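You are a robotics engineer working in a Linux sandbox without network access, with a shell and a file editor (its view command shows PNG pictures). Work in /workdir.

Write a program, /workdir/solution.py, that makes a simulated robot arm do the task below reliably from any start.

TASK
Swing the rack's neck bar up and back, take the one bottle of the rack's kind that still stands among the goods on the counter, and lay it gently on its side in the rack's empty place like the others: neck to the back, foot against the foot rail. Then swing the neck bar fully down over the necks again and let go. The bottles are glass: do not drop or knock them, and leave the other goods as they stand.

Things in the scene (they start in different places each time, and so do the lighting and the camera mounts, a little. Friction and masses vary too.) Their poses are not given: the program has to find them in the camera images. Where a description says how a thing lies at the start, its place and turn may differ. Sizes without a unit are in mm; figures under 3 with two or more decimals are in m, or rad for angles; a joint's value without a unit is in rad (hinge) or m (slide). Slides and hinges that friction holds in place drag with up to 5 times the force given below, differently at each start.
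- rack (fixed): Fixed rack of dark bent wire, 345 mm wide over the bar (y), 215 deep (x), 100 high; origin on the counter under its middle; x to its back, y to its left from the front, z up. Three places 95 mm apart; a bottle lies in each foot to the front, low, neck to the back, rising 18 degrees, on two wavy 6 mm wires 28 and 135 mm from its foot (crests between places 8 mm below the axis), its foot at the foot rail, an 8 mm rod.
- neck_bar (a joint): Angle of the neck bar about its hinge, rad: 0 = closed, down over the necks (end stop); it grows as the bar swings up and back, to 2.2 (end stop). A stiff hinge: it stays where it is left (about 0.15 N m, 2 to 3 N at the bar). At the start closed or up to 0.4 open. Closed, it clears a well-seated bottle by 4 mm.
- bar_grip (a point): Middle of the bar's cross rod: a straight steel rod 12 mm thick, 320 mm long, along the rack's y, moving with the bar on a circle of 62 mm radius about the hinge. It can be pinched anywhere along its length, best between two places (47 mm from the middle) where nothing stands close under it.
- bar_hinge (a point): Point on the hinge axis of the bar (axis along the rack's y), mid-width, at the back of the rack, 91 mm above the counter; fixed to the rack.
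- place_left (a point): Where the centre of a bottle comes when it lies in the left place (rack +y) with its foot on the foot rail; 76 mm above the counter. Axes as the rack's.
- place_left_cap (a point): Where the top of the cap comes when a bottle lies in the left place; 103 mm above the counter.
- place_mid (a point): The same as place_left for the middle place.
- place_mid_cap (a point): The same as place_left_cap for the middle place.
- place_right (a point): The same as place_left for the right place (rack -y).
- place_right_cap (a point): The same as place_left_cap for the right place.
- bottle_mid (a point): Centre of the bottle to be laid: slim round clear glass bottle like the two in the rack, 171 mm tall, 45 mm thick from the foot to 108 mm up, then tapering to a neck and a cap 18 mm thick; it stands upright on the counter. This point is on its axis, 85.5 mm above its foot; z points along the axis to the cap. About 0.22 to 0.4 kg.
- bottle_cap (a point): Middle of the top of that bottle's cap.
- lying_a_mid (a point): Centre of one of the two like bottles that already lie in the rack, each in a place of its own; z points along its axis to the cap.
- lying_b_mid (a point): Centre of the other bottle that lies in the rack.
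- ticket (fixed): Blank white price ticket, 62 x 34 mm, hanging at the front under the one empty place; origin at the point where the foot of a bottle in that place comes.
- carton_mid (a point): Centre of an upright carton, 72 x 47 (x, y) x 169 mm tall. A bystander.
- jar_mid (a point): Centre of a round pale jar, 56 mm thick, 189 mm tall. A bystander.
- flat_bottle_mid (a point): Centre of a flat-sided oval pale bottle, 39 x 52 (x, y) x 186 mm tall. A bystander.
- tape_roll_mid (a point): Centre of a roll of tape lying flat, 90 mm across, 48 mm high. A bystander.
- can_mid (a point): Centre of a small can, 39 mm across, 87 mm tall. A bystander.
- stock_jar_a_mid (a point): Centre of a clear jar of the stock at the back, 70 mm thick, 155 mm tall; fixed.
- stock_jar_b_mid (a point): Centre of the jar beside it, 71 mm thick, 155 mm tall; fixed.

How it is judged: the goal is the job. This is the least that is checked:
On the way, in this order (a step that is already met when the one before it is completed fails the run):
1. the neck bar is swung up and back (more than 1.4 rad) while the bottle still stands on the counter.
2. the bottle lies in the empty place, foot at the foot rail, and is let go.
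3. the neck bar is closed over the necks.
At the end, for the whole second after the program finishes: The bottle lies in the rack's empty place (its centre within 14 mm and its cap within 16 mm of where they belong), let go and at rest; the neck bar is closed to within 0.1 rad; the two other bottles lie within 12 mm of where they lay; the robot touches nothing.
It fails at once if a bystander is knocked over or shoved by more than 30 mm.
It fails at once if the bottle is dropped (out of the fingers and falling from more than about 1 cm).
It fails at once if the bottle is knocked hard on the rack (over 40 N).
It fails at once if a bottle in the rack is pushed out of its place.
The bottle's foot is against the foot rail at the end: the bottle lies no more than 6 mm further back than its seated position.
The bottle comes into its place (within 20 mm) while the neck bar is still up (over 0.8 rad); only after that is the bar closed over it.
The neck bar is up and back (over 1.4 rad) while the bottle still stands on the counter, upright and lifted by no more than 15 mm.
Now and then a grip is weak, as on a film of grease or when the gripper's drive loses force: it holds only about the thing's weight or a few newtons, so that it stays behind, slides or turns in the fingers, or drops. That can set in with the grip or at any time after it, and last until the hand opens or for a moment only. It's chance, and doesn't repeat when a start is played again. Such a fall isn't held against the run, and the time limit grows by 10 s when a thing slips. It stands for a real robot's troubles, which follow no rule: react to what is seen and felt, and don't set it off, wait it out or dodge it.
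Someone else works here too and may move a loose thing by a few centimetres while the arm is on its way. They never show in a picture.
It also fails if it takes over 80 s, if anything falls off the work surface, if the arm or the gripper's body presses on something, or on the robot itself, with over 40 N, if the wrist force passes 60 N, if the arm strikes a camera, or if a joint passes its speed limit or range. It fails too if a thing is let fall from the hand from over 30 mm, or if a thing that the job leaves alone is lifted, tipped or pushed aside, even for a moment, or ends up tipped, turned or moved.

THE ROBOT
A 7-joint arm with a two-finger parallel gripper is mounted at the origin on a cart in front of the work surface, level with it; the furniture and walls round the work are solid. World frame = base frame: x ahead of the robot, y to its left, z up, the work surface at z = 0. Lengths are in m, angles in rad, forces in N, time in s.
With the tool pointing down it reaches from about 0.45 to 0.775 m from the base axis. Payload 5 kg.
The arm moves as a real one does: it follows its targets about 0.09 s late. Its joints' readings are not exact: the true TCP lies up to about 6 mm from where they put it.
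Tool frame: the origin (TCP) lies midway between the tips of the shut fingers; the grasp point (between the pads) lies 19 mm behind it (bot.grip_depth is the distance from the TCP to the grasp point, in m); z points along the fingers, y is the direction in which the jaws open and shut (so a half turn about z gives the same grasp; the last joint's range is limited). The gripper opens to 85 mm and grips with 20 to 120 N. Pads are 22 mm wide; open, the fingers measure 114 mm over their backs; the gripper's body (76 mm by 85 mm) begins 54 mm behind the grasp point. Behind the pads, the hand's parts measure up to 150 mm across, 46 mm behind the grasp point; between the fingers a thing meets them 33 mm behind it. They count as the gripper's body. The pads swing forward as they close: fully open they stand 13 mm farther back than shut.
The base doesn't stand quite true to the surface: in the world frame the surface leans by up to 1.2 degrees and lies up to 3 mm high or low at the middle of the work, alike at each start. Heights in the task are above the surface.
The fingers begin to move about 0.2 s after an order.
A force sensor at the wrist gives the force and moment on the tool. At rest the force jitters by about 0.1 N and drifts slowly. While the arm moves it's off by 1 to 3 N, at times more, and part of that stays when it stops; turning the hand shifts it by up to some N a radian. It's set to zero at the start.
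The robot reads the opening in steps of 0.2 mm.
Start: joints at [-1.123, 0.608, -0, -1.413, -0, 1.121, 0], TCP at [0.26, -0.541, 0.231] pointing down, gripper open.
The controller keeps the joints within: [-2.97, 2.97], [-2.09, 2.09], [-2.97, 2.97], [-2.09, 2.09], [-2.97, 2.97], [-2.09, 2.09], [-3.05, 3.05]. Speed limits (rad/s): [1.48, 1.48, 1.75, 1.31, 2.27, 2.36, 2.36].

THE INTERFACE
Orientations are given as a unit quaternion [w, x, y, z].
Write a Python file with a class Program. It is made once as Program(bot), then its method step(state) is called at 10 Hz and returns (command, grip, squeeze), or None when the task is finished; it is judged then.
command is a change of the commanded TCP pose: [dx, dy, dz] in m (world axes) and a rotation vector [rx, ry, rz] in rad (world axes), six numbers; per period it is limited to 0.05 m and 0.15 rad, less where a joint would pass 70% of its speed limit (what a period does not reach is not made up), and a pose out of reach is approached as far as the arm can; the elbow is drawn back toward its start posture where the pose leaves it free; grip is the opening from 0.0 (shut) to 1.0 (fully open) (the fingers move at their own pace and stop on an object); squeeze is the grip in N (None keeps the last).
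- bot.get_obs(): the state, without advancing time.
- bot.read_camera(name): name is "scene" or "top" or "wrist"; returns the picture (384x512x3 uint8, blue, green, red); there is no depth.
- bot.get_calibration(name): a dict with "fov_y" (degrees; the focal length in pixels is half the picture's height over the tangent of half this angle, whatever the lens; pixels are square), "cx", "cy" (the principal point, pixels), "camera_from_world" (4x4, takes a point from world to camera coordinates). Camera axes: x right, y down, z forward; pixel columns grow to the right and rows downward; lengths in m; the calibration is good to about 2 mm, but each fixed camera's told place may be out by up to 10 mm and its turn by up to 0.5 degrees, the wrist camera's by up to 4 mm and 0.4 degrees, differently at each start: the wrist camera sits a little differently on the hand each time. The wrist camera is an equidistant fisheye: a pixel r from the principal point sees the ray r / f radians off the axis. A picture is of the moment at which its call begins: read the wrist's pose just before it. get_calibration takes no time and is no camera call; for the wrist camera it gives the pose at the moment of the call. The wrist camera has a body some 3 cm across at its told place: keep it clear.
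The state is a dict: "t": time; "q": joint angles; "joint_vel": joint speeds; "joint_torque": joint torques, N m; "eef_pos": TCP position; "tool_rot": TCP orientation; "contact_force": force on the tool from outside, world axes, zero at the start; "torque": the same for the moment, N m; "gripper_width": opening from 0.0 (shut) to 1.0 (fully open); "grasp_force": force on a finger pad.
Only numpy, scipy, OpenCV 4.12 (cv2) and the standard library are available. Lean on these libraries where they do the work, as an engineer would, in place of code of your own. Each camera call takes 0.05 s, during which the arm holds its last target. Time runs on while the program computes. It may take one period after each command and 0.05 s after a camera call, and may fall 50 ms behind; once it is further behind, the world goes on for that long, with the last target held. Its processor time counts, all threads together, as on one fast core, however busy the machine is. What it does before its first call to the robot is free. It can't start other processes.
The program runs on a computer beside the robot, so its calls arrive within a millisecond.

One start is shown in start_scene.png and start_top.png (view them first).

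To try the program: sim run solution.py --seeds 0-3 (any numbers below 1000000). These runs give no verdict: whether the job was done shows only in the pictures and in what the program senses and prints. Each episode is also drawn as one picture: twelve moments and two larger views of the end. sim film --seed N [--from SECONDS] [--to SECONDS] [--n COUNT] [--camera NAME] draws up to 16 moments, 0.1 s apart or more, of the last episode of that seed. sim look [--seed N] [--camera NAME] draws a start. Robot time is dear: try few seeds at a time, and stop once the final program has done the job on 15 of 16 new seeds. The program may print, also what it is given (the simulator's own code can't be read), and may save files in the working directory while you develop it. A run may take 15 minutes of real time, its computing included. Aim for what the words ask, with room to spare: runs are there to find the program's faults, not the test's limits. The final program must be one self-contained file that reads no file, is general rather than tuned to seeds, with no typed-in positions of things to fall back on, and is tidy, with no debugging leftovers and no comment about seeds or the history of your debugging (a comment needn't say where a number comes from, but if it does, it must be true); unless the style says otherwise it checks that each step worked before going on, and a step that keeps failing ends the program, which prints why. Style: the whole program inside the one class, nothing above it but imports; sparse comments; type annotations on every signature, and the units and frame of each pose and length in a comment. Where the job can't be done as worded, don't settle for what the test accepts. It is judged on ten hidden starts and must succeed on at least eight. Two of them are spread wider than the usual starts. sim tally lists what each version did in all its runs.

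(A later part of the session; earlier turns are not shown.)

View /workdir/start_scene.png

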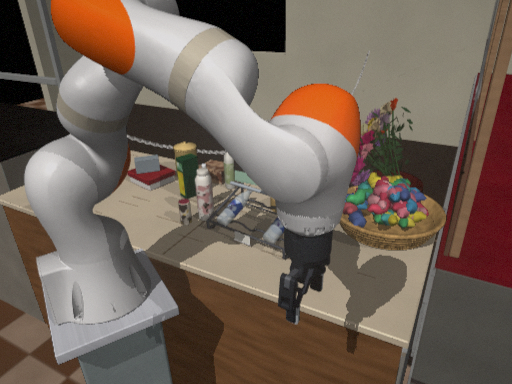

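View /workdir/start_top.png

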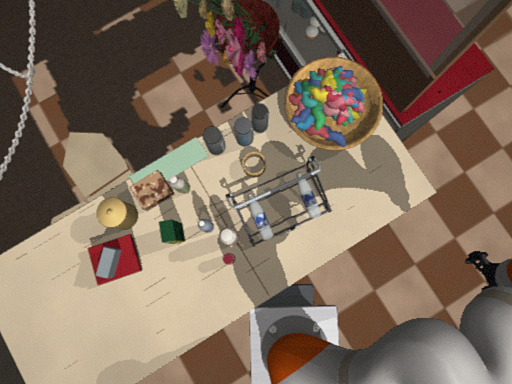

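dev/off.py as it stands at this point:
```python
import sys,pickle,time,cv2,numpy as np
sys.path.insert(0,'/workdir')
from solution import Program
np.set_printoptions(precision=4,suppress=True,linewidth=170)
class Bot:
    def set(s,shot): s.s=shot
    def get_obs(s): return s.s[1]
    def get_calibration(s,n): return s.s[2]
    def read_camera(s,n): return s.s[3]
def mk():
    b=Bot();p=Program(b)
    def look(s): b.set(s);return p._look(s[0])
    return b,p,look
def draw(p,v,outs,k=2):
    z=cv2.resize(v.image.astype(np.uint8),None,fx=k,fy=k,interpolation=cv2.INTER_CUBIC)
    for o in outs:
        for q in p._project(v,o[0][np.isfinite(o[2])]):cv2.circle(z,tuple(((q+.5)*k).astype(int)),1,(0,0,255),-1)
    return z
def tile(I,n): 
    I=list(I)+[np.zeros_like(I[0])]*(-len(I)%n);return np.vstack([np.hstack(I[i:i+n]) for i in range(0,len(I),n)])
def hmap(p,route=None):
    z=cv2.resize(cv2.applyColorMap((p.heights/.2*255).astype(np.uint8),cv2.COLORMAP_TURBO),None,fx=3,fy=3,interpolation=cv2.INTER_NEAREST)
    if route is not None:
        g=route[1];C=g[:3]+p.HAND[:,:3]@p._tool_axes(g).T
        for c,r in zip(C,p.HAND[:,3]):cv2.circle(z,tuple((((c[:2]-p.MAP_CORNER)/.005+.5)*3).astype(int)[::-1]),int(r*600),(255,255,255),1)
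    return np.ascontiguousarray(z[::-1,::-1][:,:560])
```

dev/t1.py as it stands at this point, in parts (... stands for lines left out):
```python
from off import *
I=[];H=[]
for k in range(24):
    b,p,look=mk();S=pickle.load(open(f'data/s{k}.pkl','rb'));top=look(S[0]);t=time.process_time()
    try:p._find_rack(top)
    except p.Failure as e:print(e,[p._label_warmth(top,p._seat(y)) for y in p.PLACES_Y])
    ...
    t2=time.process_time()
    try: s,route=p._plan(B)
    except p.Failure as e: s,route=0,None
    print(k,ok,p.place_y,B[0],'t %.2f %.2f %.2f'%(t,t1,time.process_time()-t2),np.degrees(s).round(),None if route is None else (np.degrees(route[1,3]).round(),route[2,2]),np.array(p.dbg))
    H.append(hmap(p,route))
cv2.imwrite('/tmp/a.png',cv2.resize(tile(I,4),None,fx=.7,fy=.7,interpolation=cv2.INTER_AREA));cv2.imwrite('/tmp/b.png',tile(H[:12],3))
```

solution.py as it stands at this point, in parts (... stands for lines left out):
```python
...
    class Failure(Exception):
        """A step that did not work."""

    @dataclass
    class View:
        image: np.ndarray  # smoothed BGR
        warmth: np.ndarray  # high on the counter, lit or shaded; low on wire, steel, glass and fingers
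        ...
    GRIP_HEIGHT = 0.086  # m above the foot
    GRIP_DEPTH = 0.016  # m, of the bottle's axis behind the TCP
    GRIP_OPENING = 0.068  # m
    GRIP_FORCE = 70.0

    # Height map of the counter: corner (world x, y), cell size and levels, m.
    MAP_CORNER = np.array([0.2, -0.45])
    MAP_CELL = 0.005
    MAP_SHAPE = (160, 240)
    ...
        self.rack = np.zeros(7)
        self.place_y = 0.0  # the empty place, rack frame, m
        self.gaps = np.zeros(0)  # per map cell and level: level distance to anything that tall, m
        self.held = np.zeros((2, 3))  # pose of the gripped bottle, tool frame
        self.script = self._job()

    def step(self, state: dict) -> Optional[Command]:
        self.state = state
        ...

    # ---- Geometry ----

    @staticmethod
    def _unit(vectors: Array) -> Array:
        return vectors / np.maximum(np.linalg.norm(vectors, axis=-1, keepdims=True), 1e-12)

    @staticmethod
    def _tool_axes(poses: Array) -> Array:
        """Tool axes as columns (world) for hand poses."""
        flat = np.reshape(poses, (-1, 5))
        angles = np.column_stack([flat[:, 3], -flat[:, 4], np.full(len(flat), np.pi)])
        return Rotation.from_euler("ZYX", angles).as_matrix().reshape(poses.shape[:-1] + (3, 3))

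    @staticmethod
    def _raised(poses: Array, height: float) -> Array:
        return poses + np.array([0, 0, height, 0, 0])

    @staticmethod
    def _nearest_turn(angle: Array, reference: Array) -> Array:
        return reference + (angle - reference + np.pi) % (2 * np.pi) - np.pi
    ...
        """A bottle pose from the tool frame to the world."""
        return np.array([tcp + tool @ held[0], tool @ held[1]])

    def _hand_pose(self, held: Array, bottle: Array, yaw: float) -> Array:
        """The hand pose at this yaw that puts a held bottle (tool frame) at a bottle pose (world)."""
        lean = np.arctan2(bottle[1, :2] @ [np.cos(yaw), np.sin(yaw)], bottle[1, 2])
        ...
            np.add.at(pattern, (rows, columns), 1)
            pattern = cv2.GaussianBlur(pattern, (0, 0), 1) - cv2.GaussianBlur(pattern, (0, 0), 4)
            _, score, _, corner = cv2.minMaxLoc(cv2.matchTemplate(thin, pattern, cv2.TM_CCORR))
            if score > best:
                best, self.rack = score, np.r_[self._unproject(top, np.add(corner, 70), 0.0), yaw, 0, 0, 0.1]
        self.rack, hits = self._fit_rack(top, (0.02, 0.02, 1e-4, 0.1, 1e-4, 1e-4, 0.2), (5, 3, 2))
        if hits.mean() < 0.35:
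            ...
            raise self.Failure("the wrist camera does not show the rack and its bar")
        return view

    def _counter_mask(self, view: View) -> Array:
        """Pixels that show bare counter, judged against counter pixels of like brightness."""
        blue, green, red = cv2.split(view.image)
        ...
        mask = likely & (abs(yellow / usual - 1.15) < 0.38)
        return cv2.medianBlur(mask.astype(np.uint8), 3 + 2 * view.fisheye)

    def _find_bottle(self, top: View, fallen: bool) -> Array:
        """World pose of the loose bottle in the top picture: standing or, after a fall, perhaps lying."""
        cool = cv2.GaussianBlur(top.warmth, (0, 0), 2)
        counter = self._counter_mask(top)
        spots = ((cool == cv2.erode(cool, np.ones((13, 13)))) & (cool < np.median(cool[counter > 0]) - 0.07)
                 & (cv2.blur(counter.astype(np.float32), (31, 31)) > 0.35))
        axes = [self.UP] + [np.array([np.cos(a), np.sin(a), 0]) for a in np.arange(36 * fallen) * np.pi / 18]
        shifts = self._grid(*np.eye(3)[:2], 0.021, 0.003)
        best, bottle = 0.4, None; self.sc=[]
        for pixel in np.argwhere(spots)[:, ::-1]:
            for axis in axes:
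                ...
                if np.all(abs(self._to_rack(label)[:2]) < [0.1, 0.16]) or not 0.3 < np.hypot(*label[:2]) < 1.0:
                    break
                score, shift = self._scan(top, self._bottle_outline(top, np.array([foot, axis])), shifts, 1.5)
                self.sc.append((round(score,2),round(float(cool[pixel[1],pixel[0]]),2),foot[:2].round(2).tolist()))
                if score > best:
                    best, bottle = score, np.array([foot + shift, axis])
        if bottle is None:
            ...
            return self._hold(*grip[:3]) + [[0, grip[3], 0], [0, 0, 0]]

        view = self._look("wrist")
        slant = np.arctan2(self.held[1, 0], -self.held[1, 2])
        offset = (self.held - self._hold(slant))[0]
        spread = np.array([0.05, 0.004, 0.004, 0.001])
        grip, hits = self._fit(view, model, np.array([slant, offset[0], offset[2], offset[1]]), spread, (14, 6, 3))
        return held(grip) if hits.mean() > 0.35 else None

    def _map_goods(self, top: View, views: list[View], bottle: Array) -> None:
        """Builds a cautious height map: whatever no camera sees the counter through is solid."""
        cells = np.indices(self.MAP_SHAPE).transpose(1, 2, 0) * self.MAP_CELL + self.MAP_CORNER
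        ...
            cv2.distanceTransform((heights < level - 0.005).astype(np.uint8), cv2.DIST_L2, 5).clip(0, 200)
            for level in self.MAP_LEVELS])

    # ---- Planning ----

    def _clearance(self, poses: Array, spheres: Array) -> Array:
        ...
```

```bash
cd /workdir/dev; python3 - <<'E'
s=open('../solution.py').read()
def cut(a,b,new):
    global s
    i=s.index(a);j=s.index(b,i) if b else len(s);s=s[:i]+new+s[j:]
s=s.replace("                self.sc.append((round(score,2),round(float(cool[pixel[1],pixel[0]]),2),foot[:2].round(2).tolist()))\n","").replace("best, bottle = 0.4, None; self.sc=[]","best, bottle = 0.0, None")
s=s.replace("""                if score > best:
                    best, bottle = score, np.array([foot + shift, axis])""","""                merit = score + 2 * min(usual - cool[pixel[1], pixel[0]], 0.2)
                if score > 0.65 and merit > best:
                    best, bottle = merit, np.array([foot + shift, axis])""")
s=s.replace("""        spots = ((cool == cv2.erode(cool, np.ones((13, 13)))) & (cool < np.median(cool[counter > 0]) - 0.07)""","""        usual = np.median(cool[counter > 0])
        spots = ((cool == cv2.erode(cool, np.ones((13, 13)))) & (cool < usual - 0.09)""")
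cut("    def _counter_mask","    def _find_bottle",'''    @staticmethod
    def _counter_mask(top: View) -> Array:
        """Pixels that show bare counter, lit or shaded."""
        blue, green, red = cv2.split(top.image)
        light = blue + green + red + 30
        yellow, rose = (red + green - 2 * blue) / light, (red - green) / light
        lit = (yellow > 0.05) & (light > np.percentile(light, 75))
        usual = np.median(yellow[lit])
        mask = ((yellow > 0.74 * usual) & (yellow < 1.45 * usual) & (abs(rose - np.median(rose[lit])) < 0.024)
                & (light > 0.3 * np.median(light[lit])))
        return cv2.medianBlur(mask.astype(np.uint8), 3)

''')
cut("    def _map_goods","    # ---- Planning",'''    def _map_goods(self, top: View, bottle: Array) -> None:
        """Maps all but the bottle: a cell is solid as far up as the top camera sees no counter through it."""
        def shows(mask: np.ndarray) -> np.ndarray:
            return self._sample(mask.astype(np.float32), pixels, 0) != 0

        cells = np.indices(self.MAP_SHAPE).transpose(1, 2, 0) * self.MAP_CELL + self.MAP_CORNER
        floor = np.dstack([cells, np.zeros(self.MAP_SHAPE)])
        local = self._to_rack(floor)
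        pixels = self._project(top, floor[:, :, None] + self.UP * (self.MAP_LEVELS - local[..., 2:])[..., None])
        own = np.zeros(top.warmth.shape, np.uint8)
        outline = np.rint(self._project(top, self._bottle_outline(top, bottle)[0])).astype(np.int32)
        own = cv2.dilate(cv2.fillConvexPoly(own, cv2.convexHull(outline), 1), np.ones((5, 5)))
        goods = cv2.morphologyEx((1 - self._counter_mask(top)) & (1 - own), cv2.MORPH_OPEN, np.ones((2, 2)))
        # The goods are convex, which mends patches that have the counter's colour.
        for blob in cv2.findContours(goods, cv2.RETR_LIST, cv2.CHAIN_APPROX_SIMPLE)[0]:
            if max(cv2.boundingRect(blob)[2:]) < 34:
                cv2.fillConvexPoly(goods, cv2.convexHull(blob), 1)
        goods = shows(cv2.dilate(goods, cv2.getStructuringElement(cv2.MORPH_CROSS, (3, 3))))
        solid = np.logical_and.accumulate(goods | shows(own), axis=2) & goods
        heights = np.max(solid * (self.MAP_LEVELS + 0.005), axis=2).astype(np.float32)
        heights = cv2.morphologyEx(heights, cv2.MORPH_OPEN, np.ones((3, 3)))
        x, y = local[..., 0], local[..., 1]
        in_rack = (abs(x - 0.022) < 0.132) & (abs(y) < 0.178)
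        heights[in_rack] = np.interp(x, (-0.11, 0.07, 0.09), (0.075, 0.115, 0.145))[in_rack]
        self.heights = heights
        self.gaps = self.MAP_CELL * np.dstack([
            cv2.distanceTransform((heights < level - 0.005).astype(np.uint8), cv2.DIST_L2, 5).clip(0, 200)
            for level in self.MAP_LEVELS])

''')
cut("    def _hand_pose","    def _hold",'''    def _hand_pose(self, held: Array, bottle: Array, yaw: Any) -> Array:
        """Hand poses at these yaws that put a held bottle (tool frame) at bottle poses (world)."""
        axis = bottle[..., 1, :]
        lean = np.arctan2(axis[..., 0] * np.cos(yaw) + axis[..., 1] * np.sin(yaw), axis[..., 2])
        pose = np.zeros(np.shape(lean) + (5,))
        pose[..., 3], pose[..., 4] = yaw, self._slant(held) - lean
        middle = np.array([1, self.GRIP_HEIGHT])
        pose[..., :3] = middle @ bottle - self._tool_axes(pose) @ (middle @ held)
        return pose

    @staticmethod
    def _slant(held: Array) -> float:
        return float(np.arctan2(held[1, 0], -held[1, 2]))

''')
s=s.replace("slant = np.arctan2(self.held[1, 0], -self.held[1, 2])","slant = self._slant(self.held)")
s=s.replace('''    @dataclass
''','''    class Dropped(Failure):
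        """The bottle has left the fingers."""

    @dataclass
''')
s=s.replace("        self.held = np.zeros((2, 3))  # pose of the gripped bottle, tool frame\n","        self.held = np.zeros((2, 3))  # pose of the gripped bottle, tool frame\n        self.carrying = False\n")
s=s.replace("    GRIP_FORCE = 70.0\n","    GRIP_FORCE = 70.0\n    NECK_HOLD = np.array([[0, 0, 0.157], [0, 0, -1.0]])  # tool-frame pose of a bottle held by its cap\n    CLEAR_HEIGHT = 0.26  # m: a TCP this high keeps the empty hand above all the goods\n")
cut("    def _plan",None,'''    def _with_bottle(self, held: Array) -> Array:
        """Spheres (tool frame, m) round the hand and a held bottle."""
        heights = np.arange(0.02, 0.17, 0.02)
        glass = np.column_stack([held[0] + np.outer(heights, held[1]), np.interp(heights, *self.PROFILE) + 0.002])
        return np.vstack([self.HAND, glass])

    @staticmethod
    def _at_height(poses: Array, height: Any) -> Array:
        level = poses.copy()
        level[..., 2] = height
        return level

    def _carry_height(self, start: Array, end: Array, held: Array, heights: Array, margin: float) -> Array:
        """The lowest of some TCP heights (m) at which a bottle passes between hand poses; else the last."""
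        way = np.linspace(start, end, 24)
        free = np.array([self._clearance(self._at_height(way, height), self._with_bottle(held)).min(axis=0) > margin
                         for height in heights])
        free[-1] = True
        return heights[free.argmax(axis=0)]

    def _over_place(self, held: Array) -> Array:
        return self._raised(self._hand_pose(held, self._seat(self.place_y), self.rack[3]), 0.11)

    def _plan_grip(self, bottles: Array, costs: Array, margin: float) -> Optional[tuple[Array, Array, float]]:
        """Chooses among bottle poses (world) and side grips on them, clear of the goods by margin (m).

        Returns the bottle pose, the grip's tool-frame bottle pose and the hand's yaw.
        """
        bearings = np.arctan2(bottles[:, 0, 1], bottles[:, 0, 0])[:, None]
        if bottles[0, 1, 2] > 0.8:
            slants, yaws = (48, 56, 66), bearings + np.radians(np.arange(-132, 133, 4 if len(bottles) == 1 else 12))
        else:
            slants = (60, 70, 80, 90)
            yaws = self._nearest_turn(np.arctan2(bottles[:, 1, 1], bottles[:, 1, 0])[:, None], bearings)
        holds = np.array([self._hold(slant) for slant in np.radians(slants)])
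        grips = np.array([self._hand_pose(held, bottles[:, None], yaws) for held in holds])
        hold, which = np.indices(grips.shape[:3])[:2]
        wrist = grips[..., :3] - self._tool_axes(grips)[..., 2] * self.LINKS[-1] - self.UP * self.LINKS[1]
        within = abs(np.linalg.norm(wrist, axis=-1) - 0.61) < 0.185
        grips, hold, which = grips[within], hold[within], which[within]
        clear = self._clearance(grips, self.HAND)
        merit = (np.minimum(clear, 0.03) - costs[which] - 0.004 * abs(np.radians(slants)[hold] - 1.0)
                 - 0.002 * abs(grips[:, 3] - self.rack[3]))
        keep = [index for index in np.argsort(-merit) if clear[index] > margin][:200]
        if not keep:
            return None
        grips, hold, which, merit = grips[keep], hold[keep], which[keep], merit[keep]
        over = np.array([self._over_place(held) for held in holds])[hold]
        high = self._at_height(grips, self.CLEAR_HEIGHT + 0.02)
        room = self._joint_room(np.stack([high, grips, high, self._at_height(over, self.CLEAR_HEIGHT + 0.02),
                                          self._raised(over, -0.11)], axis=1))
        best = np.argmax(np.where(room > 0.08, merit + 0.04 * np.minimum(room, 0.25), -np.inf))
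        self.dbg = (clear[keep][best], room[best], (room > 0.08).sum())
        return (bottles[which[best]], holds[hold[best]], grips[best, 3]) if room[best] > 0.08 else None

    def _plan_shift(self, bottle: Array) -> Optional[tuple[Array, Array]]:
        """Hand poses on the bottle's cap where it stands, and at a free spot that allows a side grip."""
        yaws = np.arctan2(bottle[0, 1], bottle[0, 0]) + np.radians(np.arange(-90, 91, 10))
        starts = self._hand_pose(self.NECK_HOLD, bottle, yaws)
        clear = self._clearance(starts, self.HAND)
        start = starts[np.argmax(np.minimum(clear, 0.025) - 0.002 * abs(yaws - self.pose[3]))]
        cells = np.argwhere(self.gaps[::6, ::6, 0] > 0.055) * 6 * self.MAP_CELL + self.MAP_CORNER
        cells = cells[(abs(np.linalg.norm(cells, axis=1) - 0.6) < 0.15)
                      & (abs(np.linalg.norm(cells - bottle[0, :2], axis=1) - 0.2) < 0.17)]
        if len(cells) == 0:
            return None
        spots = np.array([[self._on_counter(np.append(cell, 0)), self.UP] for cell in cells])
        ends = self._hand_pose(self.NECK_HOLD, spots, start[3])
        lifts = self._shift_height(np.broadcast_to(start, ends.shape), ends) - start[2]
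        costs = 0.04 * np.linalg.norm(ends[:, :2] - start[:2], axis=1) + 0.05 * lifts
        plan = self._plan_grip(spots, costs, 0.022)
        return None if plan is None else (start, self._hand_pose(self.NECK_HOLD, plan[0], start[3]))

    def _shift_height(self, start: Array, end: Array) -> Array:
        return self._carry_height(start, end, self.NECK_HOLD, np.max(start[..., 2]) + np.array([0.012, 0.22]), 0.012)

    # ---- Moving ----

    def _force(self) -> Array:
        return np.array(self.state["contact_force"])

    def _width(self) -> float:
        return self.state["gripper_width"] * self.STROKE

    def _twist(self, start: Array, end: Array) -> Array:
        turn = Rotation.from_matrix(self._tool_axes(end) @ self._tool_axes(start).T)
        return np.append(end[:3] - start[:3], turn.as_rotvec())

    def _send(self, pose: Array) -> Steps:
        """Commands a hand pose for one period."""
        twist, self.pose = self._twist(self.pose, pose), pose.copy()
        yield twist, self.opening / self.STROKE, self.squeeze
        if self.carrying and self._width() < 0.008:
            self.carrying = False
            raise self.Dropped("the bottle fell out of the fingers")

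    def _rest(self, periods: int) -> Steps:
        for _ in range(periods):
            yield from self._send(self.pose)

    def _move(self, goal: Array, speed: float = 0.35, settle: int = 2) -> Steps:
        """Goes straight to a hand pose at up to speed (m/s), within the joints' speed limits."""
        start, calm, done, rate = self.pose, self._force(), 0.0, 0.0
        way, turn = np.linalg.norm(goal[:3] - start[:3]), np.linalg.norm(goal[3:] - start[3:])
        fastest = self.PERIOD / max(way / speed, turn / (0.9 if self.carrying else 1.3), 0.1)
        gain = self.PERIOD ** 2 / max(way / (0.5 if self.carrying else 0.8), turn / 2.5, 0.03)
        while done < 1:
            jacobian = self._kinematics(np.array([self.state["q"]]))[2][0]
            joints = np.linalg.pinv(jacobian) @ self._twist(self.pose, self.pose + 0.01 * (goal - start)) / 0.01
            allowed = 0.55 * self.PERIOD / max(np.max(abs(joints) / self.JOINT_SPEED), 1e-9)
            rate = min(rate + gain, fastest, allowed, np.sqrt(2 * gain * (1 - done) + gain ** 2 / 4) - gain / 2)
            done = 1.0 if done + rate > 0.999 else done + rate
            yield from self._send(start + done * (goal - start))
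            if np.linalg.norm(self._force() - calm) > 22:
                raise self.Failure("the hand met something on its way")
            if np.linalg.norm(self.state["eef_pos"] - self.pose[:3]) > 0.07:
                raise self.Failure("the arm cannot follow")
        yield from self._rest(settle)

    def _touch(self, direction: Array, distance: float, speed: float, force: float) -> Steps:
        """Creeps along a world direction for up to distance (m) at speed (m/s); True if it met force."""
        calm, stride = self._force(), np.append(direction * speed * self.PERIOD, [0, 0])
        for _ in range(int(distance / (speed * self.PERIOD))):
            yield from self._send(self.pose + stride)
            if (calm - self._force()) @ direction > force:
                yield from self._send(self.pose - stride)
                return True
        return False

    def _set_fingers(self, opening: float, squeeze: float) -> Steps:
        """Orders an opening (m) and waits until the fingers stand still."""
        self.opening, self.squeeze = opening, squeeze
        yield from self._rest(3)
        for _ in range(12):
            before = self._width()
            yield from self._rest(1)
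            if abs(self._width() - before) < 0.0005:
                break

    def _rise(self) -> Steps:
        if self.pose[2] < self.CLEAR_HEIGHT - 0.001:
            yield from self._move(self._at_height(self.pose, self.CLEAR_HEIGHT), settle=0)

    def _look_from(self, eye: Array, yaw: float) -> Steps:
        """Brings the wrist camera over a world point (m), as near as the arm reaches, fingers down and open."""
        pose = np.array([0, 0, self.CLEAR_HEIGHT, yaw, 0])
        pose[:2] = (eye - self._tool_axes(pose) @ self.HAND[-1, :3])[:2]
        reach = np.linalg.norm(pose[:2])
        pose[:2] *= np.clip(reach, 0.42, 0.745) / reach
        yield from self._rise()
        self.opening = self.STROKE
        yield from self._move(pose, settle=3)

    # ---- The neck bar ----

    def _bar_yaw(self) -> float:
        """Hand yaw with the jaws across the rod."""
        return self.rack[3] + (np.pi / 2 if self.rack[3] < 0.45 else -np.pi / 2)

    def _look_at_bar(self) -> Steps:
        """Looks past the rod at a gap between the wires, so that both its edges show."""
        rod = self._rod(self.rack[6], 0.075 * np.sign(self._bar_yaw()))
        if self.rack[6] < 1.0:
            rod[0] += (rod[0] - 0.062) * (0.40 - rod[2]) / (rod[2] - 0.05)
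        yield from self._look_from(self._from_rack(rod), self._bar_yaw())

    def _pinch_pose(self, angle: float) -> Array:
        rod = self._from_rack(self._rod(angle, self.PINCH_Y))
        return np.r_[rod - self.UP * self.PINCH_DEPTH, self._bar_yaw(), 0]

    def _swing(self, target: float) -> Steps:
        """Pinches the rod and leads it round to a bar angle, yielding to forces off the arc."""
        angle, way = self.rack[6], np.sign(target - self.rack[6])
        self.opening = 0.036
        yield from self._move(self._raised(self._pinch_pose(angle), 0.04), settle=0)
        yield from self._move(self._pinch_pose(angle), 0.1)
        calm, give, rate, drag = self._force(), 0.0, 0.0, 0.0
        yield from self._set_fingers(0.0, 40.0)
        while angle != target and 0.007 < self._width() < 0.018:
            rate = min(rate + 0.02, 0.07, 0.012 + 0.25 * abs(max(target, 0.03) - angle) * (angle > 0.03 or way > 0))
            angle += way * min(rate, abs(target - angle))
            outward = self._rack_axes() @ (self._rod(angle, 0) - self.HINGE) / self.BAR_RADIUS
            forward = way * np.cross(self._rack_axes()[:, 1], outward)
            push = self._force() - calm
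            give += np.clip(3e-5 * (push @ outward - np.clip(push @ outward, -2, 2)), -0.0008, 0.0008)
            if angle > 0.12:
                drag += 0.3 * (-push @ forward - drag)
            if np.linalg.norm(push) > 38 or (way < 0 and angle < 0.08 and -push @ forward > drag + 7):
                break
            yield from self._send(self._pinch_pose(angle) + np.append(give * outward, [0, 0]))
        self.rack[6] = max(angle, 0.0)
        yield from self._set_fingers(0.034, 40.0)

    def _set_bar(self, target: float, low: float, high: float) -> Steps:
        """Swings the bar toward target until it is seen between the angles low and high."""
        for attempt in range(5):
            yield from self._look_at_bar()
            expected = self.rack[6]
            self._measure_rack()
            if abs(self.rack[6] - expected) > 0.3:
                yield from self._look_at_bar()
                self._measure_rack()
            if low < self.rack[6] < high:
                return
            if attempt < 4:
                yield from self._swing(target)
        raise self.Failure(f"the neck bar stays at {self.rack[6]:.2f} rad")

    # ---- The bottle ----

    def _inspect(self, bottle: Array) -> Steps:
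        """Looks down on the bottle near a world pose; returns its measured pose."""
        middle, yaw = bottle[0] + 0.085 * bottle[1], np.arctan2(bottle[0, 1], bottle[0, 0]) + 0.3
        for aside in (0.0, 0.06, -0.06):
            offset = Rotation.from_rotvec(self.UP * yaw).apply([0.07, aside, 0])
            yield from self._look_from(middle + offset, yaw)
            found = self._measure_bottle(self._look("wrist"), bottle, 0.06)
            if found is not None:
                return found
        raise self.Failure("the wrist camera does not show the bottle")

    def _grip(self, bottle: Array, held: Array, yaw: float, opening: float) -> Steps:
        """Comes down on the bottle, checking its place on the way, and closes the fingers.

        Returns its pose as last seen (world); self.carrying tells whether it was gripped.
        """
        planned = bottle
        for height in (self.CLEAR_HEIGHT - self._hand_pose(held, bottle, yaw)[2], 0.04):
            yield from self._move(self._raised(self._hand_pose(held, bottle, yaw), height), settle=3)
            seen = self._measure_bottle(self._look("wrist"), bottle, 0.05 if height > 0.05 else 0.03)
            if seen is None:
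                return bottle
            bottle = seen
            if np.linalg.norm(bottle[0] - planned[0]) > 0.012:
                return bottle
            self.opening = opening
        yield from self._move(self._hand_pose(held, bottle, yaw), 0.08)
        yield from self._set_fingers(0.0, self.GRIP_FORCE)
        thickness = 2 * np.interp(-held[0] @ held[1], *self.PROFILE)
        self.held, self.carrying = held, abs(self._width() - thickness) < 0.007
        if not self.carrying:
            yield from self._set_fingers(opening, 40.0)
        return bottle

    def _let_go(self, opening: float) -> Steps:
        self.carrying = False
        yield from self._set_fingers(opening, 20.0)

    def _put_down(self, pose: Array, opening: float) -> Steps:
        """Lowers the bottle until it rests, near a hand pose, and lets go."""
        yield from self._move(self._raised(pose, 0.005), 0.15, settle=3)
        if not (yield from self._touch(-self.UP, 0.015, 0.008, 3.0)):
            raise self.Failure("the bottle found no support")
        yield from self._let_go(opening)

    def _shift(self, bottle: Array, start: Array, end: Array) -> Steps:
        """Takes the bottle by its cap to where the hand has room; returns where it should stand."""
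        bottle = yield from self._grip(bottle, self.NECK_HOLD, start[3], 0.045)
        if not self.carrying:
            return bottle
        height = self._shift_height(self.pose, end)
        end[2] += bottle[0, 2] - self._on_counter(bottle[0])[2]
        yield from self._move(self._at_height(self.pose, height), 0.2, settle=1)
        yield from self._move(self._at_height(end, height), 0.2, settle=1)
        yield from self._put_down(end, 0.045)
        return np.array([self._in_world(self.NECK_HOLD, self.pose[:3], self._tool_axes(self.pose))[0], self.UP])

    def _slip(self) -> float:
        """Measures the held bottle anew; how far (m) its ends have moved in the hand."""
        seen = self._measure_held()
        if seen is None:
            return np.inf
        change, self.held = seen - self.held, seen
        return max(np.linalg.norm(change[0]), np.linalg.norm(change[0] + self.PROFILE[0, -1] * change[1]))

    def _lay(self) -> Steps:
        """Lowers the held bottle onto the wires, slides it to the foot rail and lets go."""
        seat = self._seat(self.place_y)
        behind = seat + [0.008 * seat[1], np.zeros(3)]
        yield from self._move(self._raised(self._hand_pose(self.held, behind, self.rack[3]), 0.03), 0.2, settle=3)
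        self._slip()
        yield from self._move(self._raised(self._hand_pose(self.held, behind, self.rack[3]), 0.007), 0.08, settle=3)
        yield from self._touch(-self.UP, 0.016, 0.008, 3.0)
        yield from self._move(self._raised(self.pose, 0.0015), settle=3)
        yield from self._touch(-seat[1], 0.018, 0.008, 4.0)
        yield from self._rest(2)
        yield from self._touch(-self.UP, 0.006, 0.006, 2.5)
        yield from self._let_go(0.062)

    def _bring(self, bottle: Array, held: Array, yaw: float) -> Steps:
        """Takes the bottle by its side and lays it in the rack; returns where it should be."""
        bottle = yield from self._grip(bottle, held, yaw, self.GRIP_OPENING)
        if not self.carrying:
            return bottle
        self._slip()
        yield from self._move(self._raised(self.pose, 0.012), 0.06, settle=3)
        if self._slip() > 0.005:
            yield from self._put_down(self._hand_pose(self.held, bottle, yaw), self.GRIP_OPENING)
            return bottle
        over = self._over_place(self.held)
        height = self._carry_height(self.pose, over, self.held, np.arange(0.2, 0.325, 0.02), 0.025)
        yield from self._move(self._at_height(self.pose, height), 0.25, settle=0)
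        yield from self._move(self._at_height(over, height), 0.3, settle=2)
        self._slip()
        yield from self._lay()
        return self._seat(self.place_y)

    def _job(self) -> Steps:
        axes = Rotation.from_quat(self.state["tool_rot"], scalar_first=True).as_matrix()
        self.pose = np.r_[self.state["eef_pos"], np.arctan2(axes[1, 0], axes[0, 0]), 0]
        self.home = np.array(self.state["q"])
        top = self._look("top")
        self._find_rack(top)
        told = self.rack[:2].copy()
        yield from self._look_at_bar()
        if not self._calibrate_wrist():
            raise self.Failure("the wrist camera does not show the fingers")
        yield from self._set_bar(self.BAR_OPEN, 1.65, 2.4)
        self.top_shift[:2] = self.rack[:2] - told
        top.eye += self.top_shift
        rough = self._find_bottle(top, False)
        bottle = yield from self._inspect(rough)
        if np.linalg.norm(bottle[0, :2] - rough[0, :2]) < 0.011:
            top.eye[:2] += bottle[0, :2] - rough[0, :2]
            rough = bottle
        self._map_goods(top, rough)
        for _ in range(6):
            plan = self._plan_grip(bottle[None], np.zeros(1), 0.014)
            if plan is not None:
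                bottle = yield from self._bring(*plan)
            else:
                shift = self._plan_shift(bottle)
                if shift is None:
                    raise self.Failure("no grip")
                bottle = yield from self._shift(bottle, *shift)
            yield from self._rise()
            if np.linalg.norm(bottle[0] - self._seat(self.place_y)[0]) < 0.01:
                break
        yield from self._set_bar(-0.08, -0.2, 0.06)
''')
open('../solution.py','w').write(s)
E
cat > t1.py <<'E'
from off import *
I=[];H=[]
for k in range(24):
    b,p,look=mk();S=pickle.load(open(f'data/s{k}.pkl','rb'));top=look(S[0]);t=time.process_time()
    p._find_rack(top);B=p._find_bottle(top,False);t=time.process_time()-t
    t1=time.process_time();p._map_goods(top,B);t1=time.process_time()-t1
    p.home=S[0][1]['q'];p.state={'q':np.array([ 0.4543,0.5329,0.0597,-1.376,-0.0321,1.2336,-0.0607])};p.pose=np.array([.52,.28,.29,.577,0])
    t2=time.process_time();p.dbg=()
    plan=p._plan_grip(B[None],np.zeros(1),.014);sh=None
    if plan is None:
        sh=p._plan_shift(B)
        if sh is not None: plan=p._plan_grip(np.array([[[*sh[1][:2],0],[0,0,1]]]),np.zeros(1),.014)
    t2=time.process_time()-t2
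    g=None if plan is None else p._hand_pose(plan[1],plan[0],plan[2])
    print(k,B[0],'t %.2f %.2f %.2f'%(t,t1,t2),None if g is None else np.degrees(g[3:]).round(),np.array(p.dbg),'' if sh is None else ('SHIFT',sh[1][:2],p._shift_height(*sh),p._clearance(sh[0],p.HAND).round(3)))
    z=hmap(p,None if g is None else [g,g]);px=lambda c:(719-int((c[1]+.45)*600+1.5),479-int((c[0]-.2)*600+1.5))
    cv2.circle(z,px(B[0]),13,(255,255,255),-1);H.append(z[:,:500])
    m=p._counter_mask(top);im=S[0][3].copy();im[m>0]=im[m>0]//2+np.array([0,100,0],np.uint8);I.append(cv2.resize(im[110:330,70:400],None,fx=1.45,fy=1.45))
cv2.imwrite('/tmp/a.png',tile(I,4));cv2.imwrite('/tmp/b.png',cv2.resize(tile(H,5),None,fx=.75,fy=.75,interpolation=cv2.INTER_AREA))
E
OMP_NUM_THREADS=1 python3 t1.py
```

View /tmp/a.png

View /tmp/b.png

```text
0 [0.5696 0.3112 0.    ] t 0.15 0.11 0.19 [-20.  48.] [ 0.0316  0.3232 15.    ] ('SHIFT', array([0.47, 0.39]), np.float64(0.37700105683045115), np.float64(0.025))
1 [ 0.4948  0.315  -0.    ] t 0.18 0.07 0.19 [143.  48.] [ 0.033  0.246 27.   ] ('SHIFT', array([0.41, 0.21]), np.float64(0.16899351897312043), np.float64(0.026))
2 [0.4383 0.3375 0.    ] t 0.16 0.07 0.21 [-16.  48.] [ 0.0487  0.2614 18.    ] ('SHIFT', array([0.47, 0.39]), np.float64(0.16900282177431233), np.float64(0.031))
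3 [0.486  0.2748 0.    ] t 0.15 0.06 0.15 [90. 48.] [ 0.0302  0.3472 11.    ] ('SHIFT', array([0.56, 0.27]), np.float64(0.16900034802632255), np.float64(0.048))
4 [ 0.4691  0.3256 -0.    ] t 0.17 0.07 0.18 [-26.  48.] [0.032  0.1408 7.    ] ('SHIFT', array([0.38, 0.39]), np.float64(0.168992741851145), np.float64(0.029))
5 [ 0.4175  0.5177 -0.    ] t 0.16 0.07 0.22 [ 4. 48.] [ 0.03    0.2533 22.    ] ('SHIFT', array([0.5 , 0.42]), np.float64(0.37698916579441644), np.float64(0.012))
6 [0.6419 0.256  0.    ] t 0.15 0.06 0.11 [-39.  48.] [0.0304 0.0808 4.    ] ('SHIFT', array([0.38, 0.33]), np.float64(0.16900134981926881), np.float64(0.049))
7 [ 0.4545  0.2961 -0.    ] t 0.15 0.07 0.19 [-14.  48.] [ 0.038   0.2102 13.    ] ('SHIFT', array([0.41, 0.42]), np.float64(0.16899943152134178), np.float64(0.036))
8 [ 0.5611  0.229  -0.    ] t 0.14 0.06 0.03 [66. 48.] [0.0257 0.1903 7.    ] 
9 [ 0.4949  0.3507 -0.    ] t 0.15 0.07 0.04 [-33.  48.] [ 0.03    0.3195 16.    ] 
10 [ 0.5048  0.1815 -0.    ] t 0.16 0.07 0.04 [100.  48.] [ 0.0192  0.2348 13.    ] 
11 [ 0.5435  0.2575 -0.    ] t 0.17 0.07 0.04 [121.  48.] [0.0221 0.2207 3.    ] 
12 [ 0.5377  0.306  -0.    ] t 0.15 0.07 0.22 [79. 48.] [ 0.033   0.1651 14.    ] ('SHIFT', array([0.5, 0.3]), np.float64(0.16899656807410535), np.float64(0.031))
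13 [0.4098 0.4283 0.    ] t 0.16 0.08 0.04 [-14.  48.] [ 0.0409  0.2624 19.    ] 
14 [ 0.5447  0.3423 -0.    ] t 0.17 0.06 0.08 [-2. 48.] [0.0353 0.0918 8.    ] ('SHIFT', array([0.23, 0.51]), np.float64(0.376995225267301), np.float64(0.025))
15 [ 0.562  0.191 -0.   ] t 0.14 0.07 0.17 [17. 48.] [0.0269 0.1029 6.    ] ('SHIFT', array([0.41, 0.48]), np.float64(0.37699574172721245), np.float64(0.038))
16 [0.6366 0.2986 0.    ] t 0.16 0.07 0.14 [-0. 48.] [0.025 0.123 5.   ] ('SHIFT', array([0.41, 0.45]), np.float64(0.3770003971048165), np.float64(0.007))
17 [ 0.4188  0.2972 -0.    ] t 0.16 0.07 0.04 [103.  48.] [0.015  0.1152 2.    ] 
18 [ 0.4059  0.2259 -0.    ] t 0.16 0.07 0.04 [125.  48.] [0.0208 0.1295 8.    ] 
19 [ 0.6712  0.1651 -0.    ] t 0.17 0.08 0.03 [-2. 48.] [0.0157 0.2347 5.    ] 
20 [0.3846 0.2453 0.    ] t 0.17 0.08 0.05 [133.  48.] [ 0.03    0.1987 16.    ] 
21 [0.5056 0.2987 0.    ] t 0.18 0.07 0.05 [-33.  48.] [ 0.043   0.2582 32.    ] 
22 [ 0.622   0.2924 -0.    ] t 0.19 0.08 0.03 [53. 48.] [0.018  0.2927 6.    ] 
23 [ 0.3476  0.2451 -0.    ] t 0.18 0.07 0.19 [-20.  48.] [0.0261 0.0818 2.    ] ('SHIFT', array([0.38, 0.42]), np.float64(0.37699780529152305), np.float64(0.026))
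```

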